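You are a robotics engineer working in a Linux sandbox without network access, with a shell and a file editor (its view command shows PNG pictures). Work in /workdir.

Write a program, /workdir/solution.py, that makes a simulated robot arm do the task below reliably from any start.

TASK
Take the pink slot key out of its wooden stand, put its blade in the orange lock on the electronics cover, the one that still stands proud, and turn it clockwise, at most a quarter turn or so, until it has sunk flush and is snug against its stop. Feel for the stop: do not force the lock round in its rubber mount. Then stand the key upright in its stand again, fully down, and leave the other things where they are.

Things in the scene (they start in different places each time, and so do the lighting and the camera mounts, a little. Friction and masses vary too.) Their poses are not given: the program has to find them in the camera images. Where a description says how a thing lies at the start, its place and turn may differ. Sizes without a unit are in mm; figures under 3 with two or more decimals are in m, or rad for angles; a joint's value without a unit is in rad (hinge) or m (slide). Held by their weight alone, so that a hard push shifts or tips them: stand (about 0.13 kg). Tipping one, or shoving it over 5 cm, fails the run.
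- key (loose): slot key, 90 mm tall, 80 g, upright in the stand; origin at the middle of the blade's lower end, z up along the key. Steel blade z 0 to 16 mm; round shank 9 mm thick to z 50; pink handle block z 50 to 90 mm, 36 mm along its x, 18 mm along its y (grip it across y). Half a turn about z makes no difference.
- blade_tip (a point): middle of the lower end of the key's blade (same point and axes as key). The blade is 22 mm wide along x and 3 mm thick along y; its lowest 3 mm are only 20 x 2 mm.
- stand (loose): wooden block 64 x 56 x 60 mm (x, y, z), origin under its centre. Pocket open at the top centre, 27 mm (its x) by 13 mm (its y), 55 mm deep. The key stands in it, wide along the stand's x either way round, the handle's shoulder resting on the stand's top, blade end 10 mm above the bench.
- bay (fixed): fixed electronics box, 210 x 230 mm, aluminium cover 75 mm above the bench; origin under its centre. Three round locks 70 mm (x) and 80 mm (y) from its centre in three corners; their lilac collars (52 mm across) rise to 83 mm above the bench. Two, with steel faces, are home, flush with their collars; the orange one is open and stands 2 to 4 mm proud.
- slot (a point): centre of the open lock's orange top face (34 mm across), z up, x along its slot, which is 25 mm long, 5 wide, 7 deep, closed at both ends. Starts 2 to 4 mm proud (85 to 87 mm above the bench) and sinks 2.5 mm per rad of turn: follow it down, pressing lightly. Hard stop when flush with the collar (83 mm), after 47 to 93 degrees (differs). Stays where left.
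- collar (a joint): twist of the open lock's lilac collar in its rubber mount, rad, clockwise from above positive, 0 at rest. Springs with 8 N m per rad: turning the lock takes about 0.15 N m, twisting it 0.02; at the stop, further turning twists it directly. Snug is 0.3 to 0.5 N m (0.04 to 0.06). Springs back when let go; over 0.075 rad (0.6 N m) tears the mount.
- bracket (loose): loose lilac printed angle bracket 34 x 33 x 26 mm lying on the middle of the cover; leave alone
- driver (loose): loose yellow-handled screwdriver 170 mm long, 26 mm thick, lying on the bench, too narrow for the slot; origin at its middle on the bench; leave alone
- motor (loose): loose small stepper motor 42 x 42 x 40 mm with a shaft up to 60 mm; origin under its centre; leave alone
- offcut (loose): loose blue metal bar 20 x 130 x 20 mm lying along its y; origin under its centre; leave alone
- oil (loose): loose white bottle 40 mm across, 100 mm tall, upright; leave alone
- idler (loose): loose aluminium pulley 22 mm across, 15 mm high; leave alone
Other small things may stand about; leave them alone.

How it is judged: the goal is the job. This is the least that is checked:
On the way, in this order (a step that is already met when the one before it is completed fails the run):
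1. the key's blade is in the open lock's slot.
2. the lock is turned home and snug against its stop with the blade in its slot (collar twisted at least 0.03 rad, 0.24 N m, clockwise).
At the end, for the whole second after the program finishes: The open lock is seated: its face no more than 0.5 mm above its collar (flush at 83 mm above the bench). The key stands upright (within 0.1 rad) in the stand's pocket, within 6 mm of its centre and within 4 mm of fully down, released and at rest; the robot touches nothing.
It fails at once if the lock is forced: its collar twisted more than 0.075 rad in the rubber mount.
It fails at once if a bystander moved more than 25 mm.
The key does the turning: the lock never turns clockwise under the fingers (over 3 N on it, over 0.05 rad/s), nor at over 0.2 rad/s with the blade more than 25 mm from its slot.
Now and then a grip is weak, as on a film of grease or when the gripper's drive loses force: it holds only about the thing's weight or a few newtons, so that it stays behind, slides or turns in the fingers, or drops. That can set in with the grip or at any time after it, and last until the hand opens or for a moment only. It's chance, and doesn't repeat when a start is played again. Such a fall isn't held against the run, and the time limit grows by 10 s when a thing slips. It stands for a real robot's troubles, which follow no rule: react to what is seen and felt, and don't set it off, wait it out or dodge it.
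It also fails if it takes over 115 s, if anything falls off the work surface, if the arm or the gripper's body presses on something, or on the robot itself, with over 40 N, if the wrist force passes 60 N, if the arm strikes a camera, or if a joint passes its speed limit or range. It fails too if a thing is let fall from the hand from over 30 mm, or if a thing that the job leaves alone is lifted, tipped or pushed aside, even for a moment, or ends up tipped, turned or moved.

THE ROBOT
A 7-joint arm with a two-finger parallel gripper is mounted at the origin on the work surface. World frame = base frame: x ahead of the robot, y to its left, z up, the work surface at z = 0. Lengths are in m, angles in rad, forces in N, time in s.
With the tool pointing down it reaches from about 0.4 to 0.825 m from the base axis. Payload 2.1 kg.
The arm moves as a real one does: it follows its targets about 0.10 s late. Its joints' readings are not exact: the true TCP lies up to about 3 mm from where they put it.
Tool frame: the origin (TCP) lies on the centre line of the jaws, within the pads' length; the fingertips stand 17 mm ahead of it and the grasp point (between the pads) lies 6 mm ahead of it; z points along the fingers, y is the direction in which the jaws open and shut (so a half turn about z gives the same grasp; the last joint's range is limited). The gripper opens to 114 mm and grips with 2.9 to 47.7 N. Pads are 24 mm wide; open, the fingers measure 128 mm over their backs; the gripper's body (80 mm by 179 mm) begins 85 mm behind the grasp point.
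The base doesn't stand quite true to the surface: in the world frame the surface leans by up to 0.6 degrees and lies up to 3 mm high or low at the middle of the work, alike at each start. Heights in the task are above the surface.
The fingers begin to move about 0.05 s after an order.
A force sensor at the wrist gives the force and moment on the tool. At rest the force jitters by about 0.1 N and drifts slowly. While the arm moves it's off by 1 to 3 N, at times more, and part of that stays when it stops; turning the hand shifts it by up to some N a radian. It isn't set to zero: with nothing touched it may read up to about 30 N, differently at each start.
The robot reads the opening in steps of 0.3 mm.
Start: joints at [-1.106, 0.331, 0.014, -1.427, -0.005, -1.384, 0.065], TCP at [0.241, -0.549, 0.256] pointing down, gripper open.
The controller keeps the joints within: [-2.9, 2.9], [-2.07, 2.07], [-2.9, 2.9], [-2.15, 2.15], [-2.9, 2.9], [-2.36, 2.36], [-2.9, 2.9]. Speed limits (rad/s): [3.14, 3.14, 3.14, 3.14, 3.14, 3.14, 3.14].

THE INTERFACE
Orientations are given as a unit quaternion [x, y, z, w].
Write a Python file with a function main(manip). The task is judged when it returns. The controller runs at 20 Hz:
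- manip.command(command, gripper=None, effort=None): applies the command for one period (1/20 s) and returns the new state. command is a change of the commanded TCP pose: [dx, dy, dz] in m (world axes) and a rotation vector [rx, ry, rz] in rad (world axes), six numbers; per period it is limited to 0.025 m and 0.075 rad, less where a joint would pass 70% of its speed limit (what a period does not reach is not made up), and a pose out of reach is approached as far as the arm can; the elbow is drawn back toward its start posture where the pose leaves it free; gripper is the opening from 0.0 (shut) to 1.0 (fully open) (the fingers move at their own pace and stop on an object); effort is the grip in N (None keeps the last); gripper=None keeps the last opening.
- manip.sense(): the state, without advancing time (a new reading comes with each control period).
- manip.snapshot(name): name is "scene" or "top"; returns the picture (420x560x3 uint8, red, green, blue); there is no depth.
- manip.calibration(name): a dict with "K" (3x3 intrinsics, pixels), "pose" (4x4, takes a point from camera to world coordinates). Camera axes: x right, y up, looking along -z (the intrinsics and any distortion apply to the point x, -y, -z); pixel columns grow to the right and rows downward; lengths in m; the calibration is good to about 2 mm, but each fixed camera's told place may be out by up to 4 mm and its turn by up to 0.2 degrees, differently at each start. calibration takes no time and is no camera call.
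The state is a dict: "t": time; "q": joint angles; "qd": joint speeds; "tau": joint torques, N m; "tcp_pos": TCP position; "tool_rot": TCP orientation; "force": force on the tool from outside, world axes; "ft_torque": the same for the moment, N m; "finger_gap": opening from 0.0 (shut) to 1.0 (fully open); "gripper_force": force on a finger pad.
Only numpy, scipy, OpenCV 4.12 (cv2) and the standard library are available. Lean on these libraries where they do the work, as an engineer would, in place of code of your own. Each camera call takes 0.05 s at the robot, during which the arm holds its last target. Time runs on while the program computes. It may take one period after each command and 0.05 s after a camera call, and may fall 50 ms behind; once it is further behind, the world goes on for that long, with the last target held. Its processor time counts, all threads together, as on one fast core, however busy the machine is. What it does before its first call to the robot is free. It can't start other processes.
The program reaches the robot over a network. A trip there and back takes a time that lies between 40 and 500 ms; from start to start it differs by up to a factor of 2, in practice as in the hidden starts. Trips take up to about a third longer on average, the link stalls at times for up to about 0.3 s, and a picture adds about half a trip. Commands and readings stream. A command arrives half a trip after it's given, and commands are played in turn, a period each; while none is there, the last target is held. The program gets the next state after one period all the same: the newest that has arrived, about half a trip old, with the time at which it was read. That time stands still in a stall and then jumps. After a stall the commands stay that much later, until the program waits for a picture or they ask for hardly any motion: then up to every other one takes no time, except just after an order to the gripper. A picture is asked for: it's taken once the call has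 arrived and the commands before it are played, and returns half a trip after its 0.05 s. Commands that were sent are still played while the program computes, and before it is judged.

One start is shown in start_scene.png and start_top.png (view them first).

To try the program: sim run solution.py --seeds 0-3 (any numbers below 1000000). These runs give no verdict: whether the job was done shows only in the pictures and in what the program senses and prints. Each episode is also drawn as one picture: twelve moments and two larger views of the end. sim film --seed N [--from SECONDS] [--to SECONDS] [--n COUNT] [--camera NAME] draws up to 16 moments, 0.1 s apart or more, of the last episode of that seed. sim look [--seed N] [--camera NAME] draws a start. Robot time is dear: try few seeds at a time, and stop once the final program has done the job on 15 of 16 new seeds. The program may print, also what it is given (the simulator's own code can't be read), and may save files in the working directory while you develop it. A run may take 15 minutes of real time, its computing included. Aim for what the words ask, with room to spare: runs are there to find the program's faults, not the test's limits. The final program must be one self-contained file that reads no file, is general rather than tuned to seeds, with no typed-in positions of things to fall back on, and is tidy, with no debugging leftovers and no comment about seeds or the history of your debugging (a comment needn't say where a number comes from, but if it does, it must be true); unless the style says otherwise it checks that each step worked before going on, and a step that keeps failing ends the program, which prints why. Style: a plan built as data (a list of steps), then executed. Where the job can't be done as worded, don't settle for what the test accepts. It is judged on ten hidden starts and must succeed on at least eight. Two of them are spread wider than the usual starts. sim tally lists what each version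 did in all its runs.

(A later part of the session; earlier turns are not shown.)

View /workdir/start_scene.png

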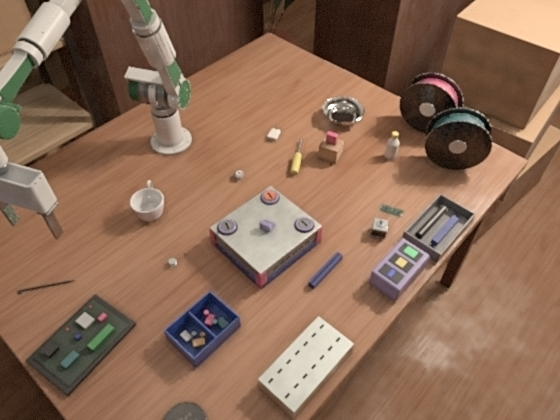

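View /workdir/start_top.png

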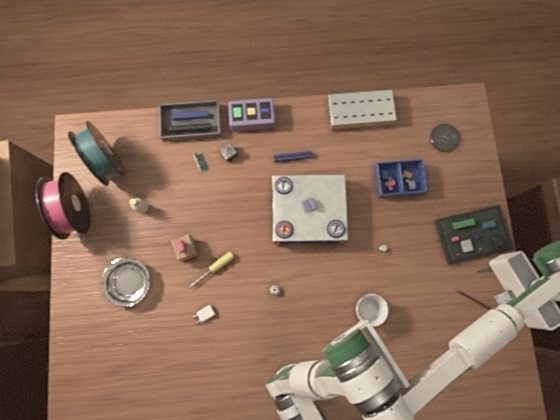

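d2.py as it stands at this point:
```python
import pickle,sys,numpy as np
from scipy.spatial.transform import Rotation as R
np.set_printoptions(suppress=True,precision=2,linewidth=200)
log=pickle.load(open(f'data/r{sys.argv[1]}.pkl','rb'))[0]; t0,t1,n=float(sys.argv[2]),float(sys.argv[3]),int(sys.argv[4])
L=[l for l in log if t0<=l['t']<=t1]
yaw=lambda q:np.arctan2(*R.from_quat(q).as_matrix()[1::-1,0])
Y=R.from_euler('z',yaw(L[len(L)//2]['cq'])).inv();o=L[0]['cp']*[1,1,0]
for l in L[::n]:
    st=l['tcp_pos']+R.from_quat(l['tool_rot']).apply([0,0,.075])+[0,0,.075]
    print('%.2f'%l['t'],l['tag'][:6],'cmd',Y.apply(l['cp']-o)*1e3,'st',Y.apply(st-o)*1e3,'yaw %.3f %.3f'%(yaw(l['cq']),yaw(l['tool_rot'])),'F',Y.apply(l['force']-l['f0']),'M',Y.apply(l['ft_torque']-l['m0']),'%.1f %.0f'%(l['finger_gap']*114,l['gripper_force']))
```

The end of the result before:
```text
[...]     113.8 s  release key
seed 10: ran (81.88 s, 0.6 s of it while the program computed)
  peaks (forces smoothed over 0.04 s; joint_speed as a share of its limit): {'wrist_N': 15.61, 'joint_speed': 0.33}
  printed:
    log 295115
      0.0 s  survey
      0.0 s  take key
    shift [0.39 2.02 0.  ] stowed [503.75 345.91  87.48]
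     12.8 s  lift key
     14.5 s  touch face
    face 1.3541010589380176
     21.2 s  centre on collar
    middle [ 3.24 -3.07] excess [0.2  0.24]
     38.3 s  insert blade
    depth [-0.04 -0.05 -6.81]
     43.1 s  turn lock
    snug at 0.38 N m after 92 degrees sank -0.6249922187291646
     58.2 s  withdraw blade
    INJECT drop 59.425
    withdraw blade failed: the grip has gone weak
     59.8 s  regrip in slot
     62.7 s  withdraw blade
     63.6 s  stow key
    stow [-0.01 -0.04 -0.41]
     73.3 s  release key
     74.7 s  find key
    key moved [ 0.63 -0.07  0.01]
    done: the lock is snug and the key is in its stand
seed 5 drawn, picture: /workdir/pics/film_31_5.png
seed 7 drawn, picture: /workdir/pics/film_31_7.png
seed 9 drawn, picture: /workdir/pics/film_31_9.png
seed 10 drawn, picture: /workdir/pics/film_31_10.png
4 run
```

```bash
cd /workdir; python3 d2.py 268515 20 41 8; python3 - <<'E'
import pickle,numpy as np
np.set_printoptions(suppress=True,precision=2)
for f,a in(('268515',15),('267594',58)):
  for l in [l for l in pickle.load(open(f'data/r{f}.pkl','rb'))[0] if a<l['t']<a+26][::20]: print('%.1f'%l['t'],l['q'])
E
sim film --seed 9 --from 68 --to 95 --n 12; sim film --seed 5 --from 22 --to 40.2 --n 12
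```

```text
21.88 pick u cmd [  0.     0.   252.87] st [ -1.35  -0.62 252.85] yaw -1.154 -1.158 F [ 2.34 -3.15 -0.34] M [-0.76  0.57 -0.64] 50.0 0
22.23 pick u cmd [  4.01 -21.01 251.89] st [ -1.42   0.09 252.89] yaw -1.083 -1.157 F [ 2.7  -3.37 -0.27] M [-0.74  0.56 -0.63] 53.7 0
22.67 pick u cmd [ 19.83 -81.01 249.07] st [  2.07 -19.39 252.09] yaw -0.877 -1.096 F [ 3.2  -2.37 -0.32] M [-0.68  0.51 -0.61] 60.0 0
23.02 pick u cmd [  56.47 -170.39  244.69] st [ 15.35 -73.1  250.04] yaw -0.561 -0.925 F [ 2.03 -2.15 -1.69] M [-0.56  0.38 -0.55] 60.0 0
23.44 pick u cmd [ 121.96 -272.77  239.2 ] st [  53.08 -169.63  246.86] yaw -0.171 -0.607 F [-0.42 -0.81 -1.77] M [-0.29  0.19 -0.38] 60.0 0
23.88 pick u cmd [ 216.3  -368.31  233.17] st [ 127.43 -284.65  244.5 ] yaw 0.260 -0.188 F [ 1.76  1.31 -2.4 ] M [ 0.09  0.14 -0.08] 60.0 0
24.25 pick u cmd [ 328.32 -440.63  227.22] st [ 221.09 -376.97  243.42] yaw 0.709 0.211 F [-0.47  1.37 -1.33] M [0.42 0.23 0.25] 60.0 0
24.62 pick u cmd [ 438.92 -483.39  221.96] st [ 331.79 -446.43  240.85] yaw 1.147 0.624 F [-3.75  0.35 -5.01] M [0.68 0.54 0.56] 60.0 0
25.07 pick u cmd [ 528.39 -501.49  217.93] st [ 463.28 -492.52  237.56] yaw 1.512 1.112 F [-4.64 -0.59 -4.75] M [0.78 1.   0.78] 60.0 0
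25.44 pick u cmd [ 582.36 -505.96  215.55] st [ 556.41 -504.8   233.89] yaw 1.738 1.466 F [-8.12 -2.13 -4.47] M [0.76 1.31 0.88] 60.0 0
25.87 pick u cmd [ 594.9  -506.33  212.61] st [ 622.58 -506.72  232.45] yaw 1.791 1.714 F [-7.23 -3.67 -3.99] M [0.67 1.54 0.9 ] 60.0 0
26.27 pick u cmd [ 594.9  -506.33  163.12] st [ 642.06 -506.7   231.67] yaw 1.791 1.788 F [-6.89 -2.61 -3.78] M [0.66 1.57 0.9 ] 60.0 0
26.68 pick u cmd [ 594.9  -506.33   95.5 ] st [ 640.37 -507.69  188.92] yaw 1.791 1.785 F [-6.52 -2.5  -2.72] M [0.67 1.58 0.89] 60.0 0
27.07 pick u cmd [ 594.9  -506.33   75.  ] st [ 641.56 -506.77  120.72] yaw 1.791 1.785 F [-9.02 -4.21 -5.28] M [0.66 1.59 0.9 ] 60.0 0
27.48 pick u cmd [ 594.9  -506.33   75.  ] st [ 641.99 -506.61   92.61] yaw 1.791 1.786 F [-7.42 -2.98 -4.09] M [0.67 1.58 0.9 ] 60.0 0
27.88 pick u cmd [ 594.9  -506.33   69.5 ] st [ 642.22 -505.75   92.12] yaw 1.791 1.785 F [-0.08  0.13 -0.55] M [-0.    0.02  0.01] 60.0 0
28.27 pick u cmd [ 594.9  -506.33   63.5 ] st [ 641.99 -506.6    88.36] yaw 1.791 1.786 F [ 0.73 -0.24 -0.28] M [-0.03  0.   -0.01] 60.0 0
28.66 pick u cmd [ 594.9  -506.33   56.76] st [ 642.09 -507.14   82.56] yaw 1.791 1.787 F [ 0.21  0.38 -0.23] M [ 0.01 -0.   -0.  ] 60.0 0
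29.06 pick u cmd [ 594.9  -506.33   49.21] st [ 641.87 -508.04   75.37] yaw 1.791 1.787 F [-0.22 -0.01 -0.54] M [0.   0.02 0.02] 60.0 0
29.43 pick u cmd [ 594.9  -506.33   43.18] st [ 642.45 -506.92   68.45] yaw 1.791 1.786 F [-0.14  0.5  -0.64] M [0.   0.01 0.01] 60.0 0
29.84 pick u cmd [ 594.9  -506.33   36.44] st [ 642.78 -506.56   62.61] yaw 1.791 1.786 F [-0.24  0.72  0.32] M [ 0.03 -0.    0.02] 60.0 0
30.25 pick u cmd [ 594.9  -506.33   30.7 ] st [ 643.02 -506.47   55.63] yaw 1.791 1.786 F [ 0.31 -0.3   0.24] M [-0.01 -0.01 -0.  ] 60.0 0
30.68 pick u cmd [ 594.9  -506.33   28.94] st [ 643.18 -506.17   48.31] yaw 1.791 1.786 F [ 0.14 -0.08  0.02] M [-0.01  0.    0.  ] 60.0 0
31.07 pick u cmd [ 594.9  -506.33   26.54] st [ 643.32 -506.01   46.81] yaw 1.791 1.786 F [-0.04  0.03  0.16] M [-0.02 -0.   -0.01] 60.0 0
31.48 pick u cmd [ 594.9  -506.33   24.14] st [ 643.36 -505.93   44.26] yaw 1.791 1.786 F [ 0.08 -0.23 -0.33] M [-0.02  0.01  0.  ] 60.0 0
31.86 pick u cmd [ 594.9  -506.33   21.74] st [ 643.38 -505.86   41.87] yaw 1.791 1.785 F [-0.15  0.02  0.24] M [-0.    0.01  0.01] 60.0 0
32.27 pick u cmd [ 594.9  -506.33   24.64] st [ 643.53 -505.86   41.2 ] yaw 1.791 1.787 F [-1.12  0.84  5.21] M [-0.01 -0.49  0.1 ] 60.0 3
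32.65 pick u cmd [ 594.9  -506.33   25.64] st [ 643.6  -505.77   41.24] yaw 1.791 1.786 F [-1.46  1.16  6.2 ] M [-0.04 -0.58  0.09] 60.0 3
33.06 pick u cmd [ 594.9  -506.33   25.64] st [ 643.37 -506.06   41.57] yaw 1.791 1.785 F [-0.07  1.52  1.08] M [ 0.18 -0.17  0.18] 60.0 1
33.46 pick u cmd [ 594.9  -506.33   25.64] st [ 642.71 -507.24   42.81] yaw 1.791 1.785 F [-0.11  0.19 -0.3 ] M [-0.02  0.01  0.01] 58.0 0
33.88 pick u cmd [ 594.9  -506.33   25.64] st [ 643.02 -506.76   43.21] yaw 1.791 1.786 F [-0.25 -0.02 -0.28] M [-0.02  0.03  0.01] 50.5 0
34.25 pick u cmd [ 594.9  -506.33   25.64] st [ 643.13 -506.57   43.21] yaw 1.791 1.786 F [ 0.02 -0.37  0.03] M [-0.02  0.01 -0.01] 43.4 0
34.67 pick u cmd [ 594.9  -506.33   25.64] st [ 643.16 -506.47   43.19] yaw 1.791 1.786 F [-0.   -0.24 -0.32] M [-0.03  0.   -0.  ] 36.2 8
35.08 stow k cmd [ 594.9  -506.33   48.48] st [ 643.14 -506.47   43.19] yaw 1.791 1.786 F [ 0.16 -0.15 -0.44] M [-0.03  0.02 -0.01] 35.9 45
35.39 stow k cmd [ 594.9  -506.33  115.52] st [ 643.02 -506.16   49.75] yaw 1.791 1.785 F [ 0.36 -0.18 -0.77] M [-0.01  0.13  0.01] 35.9 45
35.79 stow k cmd [ 594.9  -506.33  185.55] st [ 643.06 -506.81  103.23] yaw 1.791 1.786 F [ 0.13 -0.24 -1.43] M [-0.03  0.11 -0.  ] 35.9 45
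36.26 stow k cmd [ 594.9  -506.33  215.  ] st [ 642.95 -506.86  188.78] yaw 1.791 1.786 F [ 0.06 -0.16 -0.43] M [-0.02  0.08 -0.01] 35.9 45
36.66 stow k cmd [ 600.77 -504.45  215.  ] st [ 642.98 -506.8   230.52] yaw 1.884 1.786 F [-0.02  0.29 -0.8 ] M [-0.02  0.08 -0.  ] 35.9 45
37.04 stow k cmd [ 617.65 -498.69  215.  ] st [ 644.29 -507.46  233.59] yaw 2.149 1.836 F [-0.63  0.33 -0.89] M [0.04 0.14 0.03] 35.9 45
37.44 stow k cmd [ 643.42 -488.87  215.  ] st [ 659.62 -503.18  233.15] yaw 2.515 2.049 F [-0.35  0.73 -0.02] M [0.25 0.14 0.1 ] 35.9 45
37.84 stow k cmd [ 674.95 -475.07  215.  ] st [ 676.02 -498.4   232.91] yaw 2.887 2.296 F [-0.47 -0.32 -0.94] M [0.5  0.21 0.19] 35.9 45
38.27 stow k cmd [ 708.63 -457.95  215.  ] st [ 707.87 -488.25  233.96] yaw -3.052 2.700 F [-1.1  -2.38  0.2 ] M [1.01 0.5  0.29] 35.9 45
38.67 stow k cmd [ 740.97 -438.93  215.  ] st [ 736.01 -478.25  232.4 ] yaw -2.713 2.976 F [ 0.3  -2.69  0.69] M [1.32 0.83 0.27] 35.9 45
38.99 stow k cmd [ 769.09 -420.08  215.  ] st [ 757.91 -462.96  228.49] yaw -2.338 -3.072 F [ 2.04 -3.43  0.75] M [1.53 1.21 0.19] 35.9 45
39.44 stow k cmd [ 790.93 -403.76  215.  ] st [ 791.69 -442.66  229.41] yaw -1.928 -2.701 F [ 0.53 -1.18  3.22] M [ 1.65  1.83 -0.03] 35.9 45
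39.88 stow k cmd [ 805.26 -392.15  215.  ] st [ 819.88 -422.67  230.09] yaw -1.583 -2.324 F [ 3.42 -2.09  2.26] M [ 1.48  2.26 -0.32] 35.9 45
15.1 [ 0.72  0.27 -0.02 -1.61  0.   -1.27  0.55]
16.1 [ 0.49  0.36 -0.04 -1.48  0.02 -1.3   0.14]
17.1 [ 0.13  0.5  -0.02 -1.28  0.01 -1.36 -0.39]
18.1 [ 0.08  0.49 -0.01 -1.28  0.01 -1.36 -0.37]
19.1 [-0.33  0.46 -0.2  -1.32  0.09 -1.37 -0.23]
22.0 [-0.87  0.41 -0.32 -1.37  0.13 -1.39 -0.03]
23.0 [-0.9   0.37 -0.18 -1.39  0.14 -1.38 -0.14]
24.0 [-0.86  0.35  0.14 -1.45  0.33 -1.36 -0.75]
25.0 [-0.66  0.42  0.43 -1.48  0.45 -1.37 -1.44]
25.9 [-0.44  0.48  0.53 -1.47  0.46 -1.39 -1.81]
27.0 [-0.35  0.58  0.44 -1.54  0.48 -1.25 -1.95]
28.0 [-0.31  0.63  0.38 -1.56  0.5  -1.2  -2.01]
29.0 [-0.29  0.65  0.34 -1.55  0.52 -1.18 -2.03]
29.9 [-0.27  0.67  0.32 -1.56  0.53 -1.16 -2.06]
31.0 [-0.26  0.69  0.31 -1.56  0.54 -1.15 -2.08]
32.0 [-0.25  0.7   0.3  -1.56  0.54 -1.14 -2.09]
33.0 [-0.25  0.7   0.29 -1.56  0.55 -1.15 -2.09]
33.9 [-0.25  0.7   0.29 -1.56  0.55 -1.15 -2.09]
35.0 [-0.25  0.7   0.28 -1.56  0.55 -1.15 -2.09]
36.0 [-0.24  0.58  0.28 -1.51  0.55 -1.29 -2.  ]
37.0 [-0.24  0.48  0.28 -1.42  0.56 -1.43 -1.92]
37.9 [-0.24  0.41  0.33 -1.53  0.58 -1.34 -2.33]
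38.9 [-1.    0.48  1.46 -1.86  0.28 -1.01 -2.88]
39.9 [-0.96  1.4   2.22 -2.08 -0.77 -1.26 -2.89]
58.0 [ 0.02  0.21 -0.04 -1.68  0.01 -1.25  1.02]
59.0 [-0.11  0.24 -0.09 -1.63  0.02 -1.27  0.86]
60.0 [-0.67  0.34 -0.22 -1.46  0.07 -1.35  0.24]
62.6 [-0.94  0.36 -0.19 -1.4   0.07 -1.36  0.03]
63.6 [-0.47  0.2  -0.08 -1.72 -0.22 -0.94  0.7 ]
64.6 [ 0.1   0.25 -0.04 -1.86 -0.83 -0.9   1.66]
65.6 [ 0.17  0.38 -0.13 -1.95 -0.94 -0.75  1.85]
66.5 [ 0.2   0.4  -0.18 -1.94 -0.93 -0.73  1.86]
67.6 [ 0.24  0.43 -0.22 -1.95 -0.93 -0.7   1.88]
68.6 [ 0.26  0.44 -0.25 -1.95 -0.93 -0.68  1.88]
69.6 [ 0.28  0.45 -0.27 -1.95 -0.92 -0.67  1.87]
70.6 [ 0.29  0.45 -0.29 -1.94 -0.9  -0.67  1.86]
71.6 [ 0.3   0.45 -0.3  -1.94 -0.9  -0.67  1.86]
72.6 [ 0.31  0.46 -0.31 -1.94 -0.89 -0.66  1.85]
73.6 [ 0.3   0.34 -0.29 -1.87 -0.79 -0.8   1.68]
74.6 [ 0.16  0.33 -0.13 -1.62 -0.37 -1.06  1.33]
75.6 [-0.16  0.58  0.2  -1.25  0.49 -1.57  1.14]
76.6 [-0.21  0.66  0.29 -1.32  0.63 -1.53  1.09]
77.6 [-0.23  0.67  0.31 -1.34  0.62 -1.51  1.09]
78.6 [-0.23  0.69  0.33 -1.35  0.61 -1.48  1.07]
79.6 [-0.24  0.71  0.34 -1.36  0.6  -1.46  1.06]
80.6 [-0.24  0.71  0.34 -1.37  0.59 -1.45  1.06]
81.6 [-0.25  0.71  0.35 -1.37  0.6  -1.44  1.07]
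82.6 [-0.25  0.7   0.35 -1.37  0.59 -1.46  1.07]
83.6 [-0.25  0.72  0.35 -1.37  0.58 -1.44  1.05]
picture: /workdir/pics/part_0_9.png
picture: /workdir/pics/part_1_5.png
```

View /workdir/pics/part_0_9.png

```bash
cd /workdir; python3 d2.py 267594 78 96 5
```

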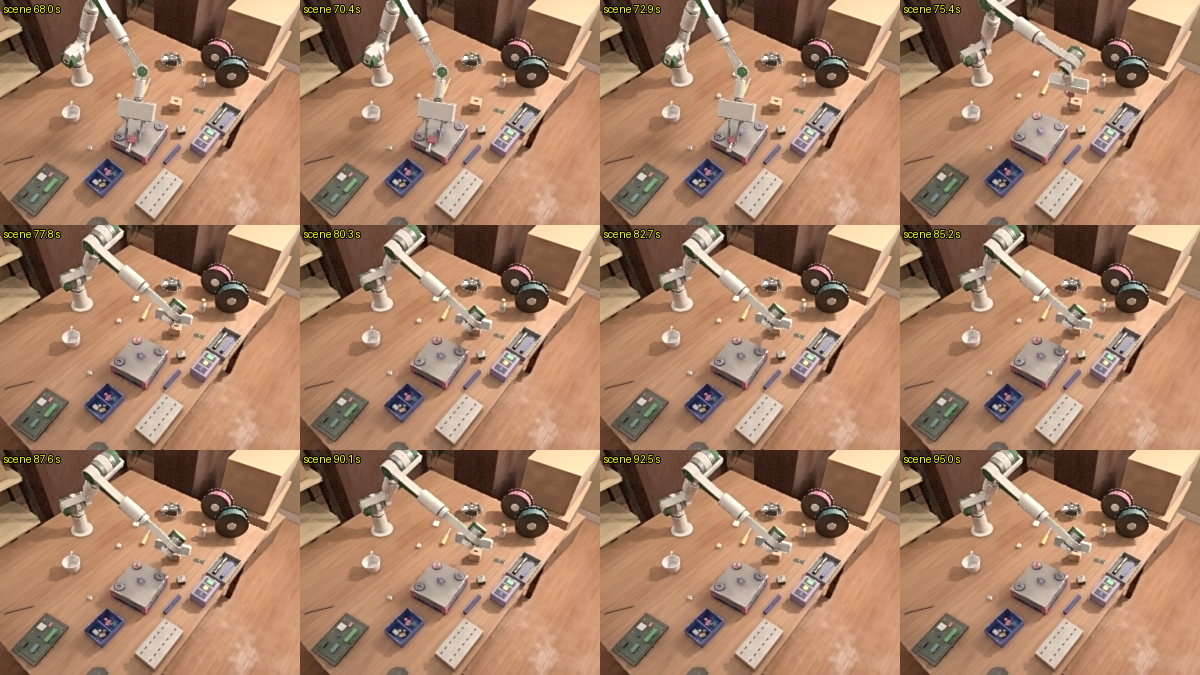

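```text
78.01 stow k cmd [  0.    0.  146.6] st [-57.33  -0.08 180.94] yaw -1.187 -1.187 F [ 0.49 -0.37  0.08] M [0.   0.01 0.  ] 35.9 45
78.26 stow k cmd [  0.     0.   143.65] st [-57.36   0.01 177.51] yaw -1.187 -1.187 F [-0.57  0.33 -0.08] M [-0. -0.  0.] 35.9 45
78.50 stow k cmd [  0.     0.   138.15] st [-57.37  -0.12 172.32] yaw -1.187 -1.187 F [ 0.04  0.96 -0.05] M [-0.  0.  0.] 35.9 45
78.72 stow k cmd [  0.     0.   135.09] st [-57.38   0.07 169.94] yaw -1.187 -1.187 F [ 0.13 -0.13  0.04] M [ 0.    0.01 -0.  ] 35.9 45
79.00 stow k cmd [  0.     0.   129.85] st [-57.38  -0.05 163.71] yaw -1.187 -1.187 F [ 0.51 -0.61  0.25] M [0.01 0.   0.  ] 35.9 45
79.22 stow k cmd [  0.     0.   126.15] st [-57.38   0.09 161.5 ] yaw -1.187 -1.187 F [-0.31 -0.65 -0.28] M [-0.    0.01  0.  ] 35.9 45
79.48 stow k cmd [  0.     0.   121.58] st [-57.37  -0.02 155.73] yaw -1.187 -1.187 F [-0.12 -0.01 -0.23] M [ 0.    0.01 -0.  ] 35.9 45
79.73 stow k cmd [  0.     0.   117.27] st [-57.38   0.06 152.65] yaw -1.187 -1.187 F [0.01 0.12 0.49] M [-0.01  0.01 -0.  ] 35.9 45
80.01 stow k cmd [  0.     0.   123.13] st [-58.09   0.29 149.79] yaw -1.187 -1.195 F [ 1.59 -0.3   6.72] M [-0.06  0.82  0.06] 35.9 45
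80.24 stow k cmd [  0.     0.   128.82] st [-59.53   0.44 150.  ] yaw -1.187 -1.194 F [ 1.92 -0.66  8.21] M [-0.09  1.03  0.1 ] 35.9 45
80.45 stow k cmd [ -1.96   0.   130.13] st [-59.84   0.47 150.03] yaw -1.187 -1.191 F [-0.62 -0.11  5.2 ] M [-0.02  0.89  0.01] 35.9 45
80.74 stow k cmd [ -3.     0.   126.83] st [-59.04  -2.32 152.65] yaw -1.187 -1.189 F [ 0.1  -0.67 -0.61] M [-0.01  0.03 -0.01] 35.9 45
81.00 stow k cmd [ -3.     0.   121.33] st [-57.5   -0.38 156.4 ] yaw -1.187 -1.190 F [ 0.06  0.17 -0.48] M [-0.01  0.02  0.02] 35.9 45
81.25 stow k cmd [ -3.     0.   120.13] st [-58.33   1.78 155.42] yaw -1.187 -1.184 F [0.16 0.03 0.14] M [-0.01  0.02  0.02] 35.9 45
81.51 stow k cmd [ -3.     0.   115.38] st [-59.91   0.75 149.8 ] yaw -1.187 -1.186 F [0.56 0.22 2.5 ] M [-0.03  0.33  0.04] 35.9 45
81.75 stow k cmd [ -3.     0.   124.41] st [-61.35   0.91 149.78] yaw -1.187 -1.191 F [3.09 0.31 7.41] M [ 0.01  0.94 -0.01] 35.9 45
81.99 stow k cmd [ -3.    0.  130.1] st [-63.98   0.87 149.95] yaw -1.187 -1.190 F [ 2.   -0.14  8.39] M [ 0.08  1.1  -0.09] 35.9 45
82.24 stow k cmd [  2.6  -0.  130.1] st [-63.25  -1.71 150.27] yaw -1.187 -1.186 F [-0.16  0.01 -0.75] M [-0.02 -0.06  0.01] 35.9 45
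82.47 stow k cmd [  3.   -0.  125.7] st [-62.68  -1.33 154.84] yaw -1.187 -1.185 F [-0.42 -0.05 -0.09] M [ 0.    0.   -0.01] 35.9 45
82.74 stow k cmd [  3.    -0.   121.84] st [-54.15   0.24 157.78] yaw -1.187 -1.186 F [ 0.13 -0.92 -0.47] M [ 0.01 -0.   -0.01] 35.9 45
83.00 stow k cmd [  3.    -0.   119.63] st [-53.55   1.28 152.87] yaw -1.187 -1.183 F [ 0.16 -0.41  0.38] M [-0. -0.  0.] 35.9 45
83.25 stow k cmd [  3.    -0.   114.33] st [-53.08   1.4  149.88] yaw -1.187 -1.186 F [0.1  0.19 1.79] M [ 0.05  0.33 -0.05] 35.9 45
83.51 stow k cmd [  3.   -0.  123.4] st [-54.57   1.53 147.92] yaw -1.187 -1.188 F [-3.29 -0.65  4.29] M [-0.02  0.66  0.03] 35.9 45
83.74 stow k cmd [  3.    -0.   129.71] st [-54.53  -0.69 140.26] yaw -1.187 -1.189 F [ 0.73  0.63 -0.57] M [ 0.02 -0.07 -0.02] 35.9 45
83.96 stow k cmd [ -2.5   -0.   130.06] st [-54.77  -2.08 148.52] yaw -1.187 -1.195 F [-0.55  0.55 -1.08] M [-0.01 -0.01  0.  ] 35.9 45
84.19 stow k cmd [ -6.    -0.   127.86] st [-55.06  -0.41 155.98] yaw -1.187 -1.188 F [ 0.02  0.08 -0.52] M [-0.01  0.01 -0.01] 35.9 45
84.49 stow k cmd [ -6.    -0.   122.36] st [-61.9    1.11 157.84] yaw -1.187 -1.184 F [ 0.05  0.47 -0.12] M [-0.   -0.03 -0.  ] 35.9 45
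84.74 stow k cmd [ -6.    -0.   120.16] st [-64.46   0.71 155.53] yaw -1.187 -1.182 F [ 0.31 -0.14  0.39] M [ 0.    0.02 -0.  ] 35.9 45
84.99 stow k cmd [ -6.    -0.   115.99] st [-64.01   0.32 150.46] yaw -1.187 -1.185 F [-0.55 -0.28  0.19] M [-0.01 -0.01  0.01] 35.9 45
85.22 stow k cmd [ -6.    -0.   123.46] st [-64.86   0.59 149.76] yaw -1.187 -1.194 F [ 1.51 -0.37  6.83] M [-0.04  0.83  0.03] 35.9 45
85.51 stow k cmd [ -6.    -0.   129.77] st [-67.45   0.55 149.98] yaw -1.187 -1.194 F [2.45 0.63 9.71] M [ 0.02  1.29 -0.03] 35.9 45
85.74 stow k cmd [  0.     0.   130.11] st [-66.83  -1.6  149.87] yaw -1.187 -1.186 F [0.42 0.17 1.32] M [ 0.04  0.25 -0.04] 35.9 45
86.00 stow k cmd [  6.     0.   129.01] st [-63.41  -1.71 154.85] yaw -1.187 -1.189 F [-0.35  0.15 -0.09] M [-0.    0.02 -0.  ] 35.9 45
86.26 stow k cmd [  6.     0.   123.51] st [-54.55   0.05 159.01] yaw -1.187 -1.182 F [-0.98 -0.36  0.32] M [-0.    0.05 -0.  ] 35.9 45
86.50 stow k cmd [  6.     0.   120.45] st [-50.05   0.02 154.55] yaw -1.187 -1.187 F [ 0.64 -0.38  0.12] M [-0.01  0.01  0.01] 35.9 45
86.72 stow k cmd [  6.     0.   115.61] st [-49.71   0.91 150.93] yaw -1.187 -1.187 F [0.13 0.23 0.07] M [-0.01  0.05  0.01] 35.9 45
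86.96 stow k cmd [  6.    0.  123.4] st [-50.87   1.22 149.69] yaw -1.187 -1.196 F [0.82 0.34 7.19] M [0.01 0.92 0.01] 35.9 45
87.26 stow k cmd [  6.    0.  129.7] st [-51.81  -0.63 141.26] yaw -1.187 -1.192 F [0.03 0.43 0.06] M [ 0.   -0.02 -0.  ] 35.9 45
87.51 stow k cmd [  6.     0.   139.01] st [-51.69  -2.7  146.97] yaw -1.187 -1.197 F [0.39 0.17 0.  ] M [-0.01 -0.03  0.01] 35.9 45
87.72 stow k cmd [  6.     0.   169.02] st [-52.38  -1.11 155.08] yaw -1.187 -1.190 F [ 0.37  0.37 -0.15] M [ 0.    0.02 -0.02] 35.9 45
88.01 stow k cmd [  6.     0.   201.29] st [-52.51  -0.75 169.27] yaw -1.187 -1.188 F [-0.56  0.09 -0.44] M [-0.01 -0.02  0.01] 35.9 45
88.24 stow k cmd [  6.   0. 215.] st [-52.37  -0.28 199.14] yaw -1.187 -1.186 F [-0.42  0.59 -1.07] M [-0.01  0.   -0.  ] 35.9 45
88.47 stow k cmd [  0.4   0.  215. ] st [-52.04  -0.18 227.91] yaw -1.187 -1.186 F [0.39 0.1  0.44] M [-0.01  0.02 -0.01] 35.9 45
88.75 stow k cmd [  0.    -0.   206.44] st [-52.01  -0.31 241.82] yaw -1.187 -1.187 F [ 0.07  0.15 -0.49] M [-0.02 -0.    0.01] 35.9 45
89.01 stow k cmd [  0.     0.   181.12] st [-56.18   0.68 242.86] yaw -1.187 -1.186 F [0.28 0.15 0.12] M [-0.01  0.01 -0.  ] 35.9 45
89.23 stow k cmd [  0.     0.   163.81] st [-59.81   0.81 235.53] yaw -1.187 -1.178 F [ 2.   -0.95  0.32] M [-0.    0.03 -0.01] 35.9 45
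89.47 stow k cmd [  0.     0.   163.24] st [-58.71  -0.12 208.82] yaw -1.187 -1.184 F [ 0.83 -0.45 -0.36] M [-0.01 -0.01 -0.  ] 35.9 45
89.75 stow k cmd [  0.     0.   163.24] st [-56.3   -0.5  190.51] yaw -1.187 -1.190 F [-0.22 -0.42 -0.14] M [-0.01 -0.02  0.  ] 35.9 45
90.01 stow k cmd [  0.     0.   163.24] st [-57.76  -0.28 190.24] yaw -1.187 -1.187 F [-0.28 -0.   -0.11] M [-0.01  0.02  0.  ] 35.9 45
90.25 stow k cmd [  0.     0.   157.74] st [-58.17  -0.26 190.26] yaw -1.187 -1.186 F [-0.21  0.31  0.25] M [-0.    0.01 -0.  ] 35.9 45
90.50 stow k cmd [  0.     0.   152.74] st [-57.89  -0.24 187.06] yaw -1.187 -1.187 F [-0.32  0.02  0.46] M [-0.    0.01  0.01] 35.9 45
90.75 stow k cmd [  0.     0.   147.45] st [-57.74  -0.24 182.23] yaw -1.187 -1.187 F [0.52 0.14 0.07] M [ 0.01  0.02 -0.  ] 35.9 45
91.01 stow k cmd [  0.     0.   142.61] st [-57.59  -0.2  177.24] yaw -1.187 -1.187 F [-0.53 -0.01 -0.18] M [0.   0.01 0.  ] 35.9 45
91.25 stow k cmd [  0.     0.   137.99] st [-57.49  -0.12 172.45] yaw -1.187 -1.187 F [-0.08 -0.06  0.94] M [ 0.01  0.01 -0.  ] 35.9 45
91.47 stow k cmd [  0.     0.   133.27] st [-57.44  -0.15 168.24] yaw -1.187 -1.187 F [-0.55  0.1   0.23] M [-0.01  0.02  0.01] 35.9 45
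91.72 stow k cmd [  0.     0.   129.25] st [-57.98   0.1  164.93] yaw -1.187 -1.185 F [ 0.07 -0.26  3.95] M [-0.05  0.59  0.06] 35.9 45
92.01 stow k cmd [  0.     0.   142.53] st [-61.05   0.44 165.26] yaw -1.187 -1.184 F [ 1.8  -0.14  9.51] M [-0.04  1.31  0.04] 35.9 45
92.26 stow k cmd [  0.     1.38 145.25] st [-60.86   0.28 165.19] yaw -1.187 -1.180 F [ 0.09 -0.05  4.98] M [-0.01  0.91  0.02] 35.9 45
92.44 stow k cmd [  0.     4.   143.05] st [-58.72  -2.47 165.19] yaw -1.187 -1.186 F [ 0.15 -0.5  -0.72] M [-0.03 -0.06  0.03] 35.9 45
92.75 stow k cmd [  0.     4.   137.55] st [-56.07   2.65 172.17] yaw -1.187 -1.187 F [0.47 0.31 0.28] M [ 0.    0.03 -0.02] 35.9 45
93.01 stow k cmd [  0.     4.   135.38] st [-56.03   4.72 169.84] yaw -1.187 -1.185 F [0.29 0.12 0.04] M [0.01 0.01 0.01] 35.9 45
93.22 stow k cmd [  0.     4.   131.15] st [-55.81   5.5  164.91] yaw -1.187 -1.185 F [0.13 0.07 0.19] M [ 0.02  0.07 -0.01] 35.9 45
93.50 stow k cmd [  0.     4.   139.54] st [-58.5    5.46 165.02] yaw -1.187 -1.183 F [1.13 0.33 6.96] M [0.01 0.94 0.01] 35.9 45
93.71 stow k cmd [  0.     4.   145.22] st [-60.85   5.31 165.27] yaw -1.187 -1.182 F [ 2.5   0.09 10.6 ] M [ 0.04  1.4  -0.01] 35.9 45
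94.01 stow k cmd [  0.    -2.49 145.22] st [-60.31   1.91 165.99] yaw -1.187 -1.190 F [ 0.11  0.38 -0.35] M [-0.01  0.02  0.  ] 35.9 45
94.22 stow k cmd [ -0.    -4.   141.92] st [-57.8    2.87 171.16] yaw -1.187 -1.187 F [0.56 0.93 0.23] M [ 0.02  0.   -0.02] 35.9 45
94.50 stow k cmd [ -0.    -4.   136.82] st [-57.53  -3.2  172.01] yaw -1.187 -1.185 F [ 0.13 -0.31 -0.12] M [ 0.    0.03 -0.  ] 35.9 45
94.72 stow k cmd [ -0.    -4.   134.33] st [-57.35  -3.4  169.38] yaw -1.187 -1.183 F [-0.24 -0.16  1.09] M [0.01 0.03 0.  ] 35.9 45
95.00 stow k cmd [ -0.    -4.   129.29] st [-58.08  -3.75 164.88] yaw -1.187 -1.185 F [ 0.69 -0.05  4.27] M [-0.04  0.64  0.05] 35.9 45
95.26 stow k cmd [ -0.    -4.   142.48] st [-60.5   -3.75 165.22] yaw -1.187 -1.183 F [1.87 0.41 6.84] M [-0.01  0.95  0.02] 35.9 45
95.47 stow k cmd [ -0.    -2.24 145.2 ] st [-60.81  -3.55 165.18] yaw -1.187 -1.188 F [-0.38  0.39  4.21] M [ 0.05  0.86 -0.04] 35.9 45
95.76 stow k cmd [  0.     7.54 145.2 ] st [-56.71  -6.4  168.12] yaw -1.187 -1.193 F [ 1.08 -0.48  0.49] M [-0.    0.05 -0.  ] 35.9 45
96.00 stow k cmd [  0.    8.  140.8] st [-54.32   2.27 173.44] yaw -1.187 -1.190 F [-0.51 -0.62  0.32] M [ 0.01  0.04 -0.01] 35.9 45
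```

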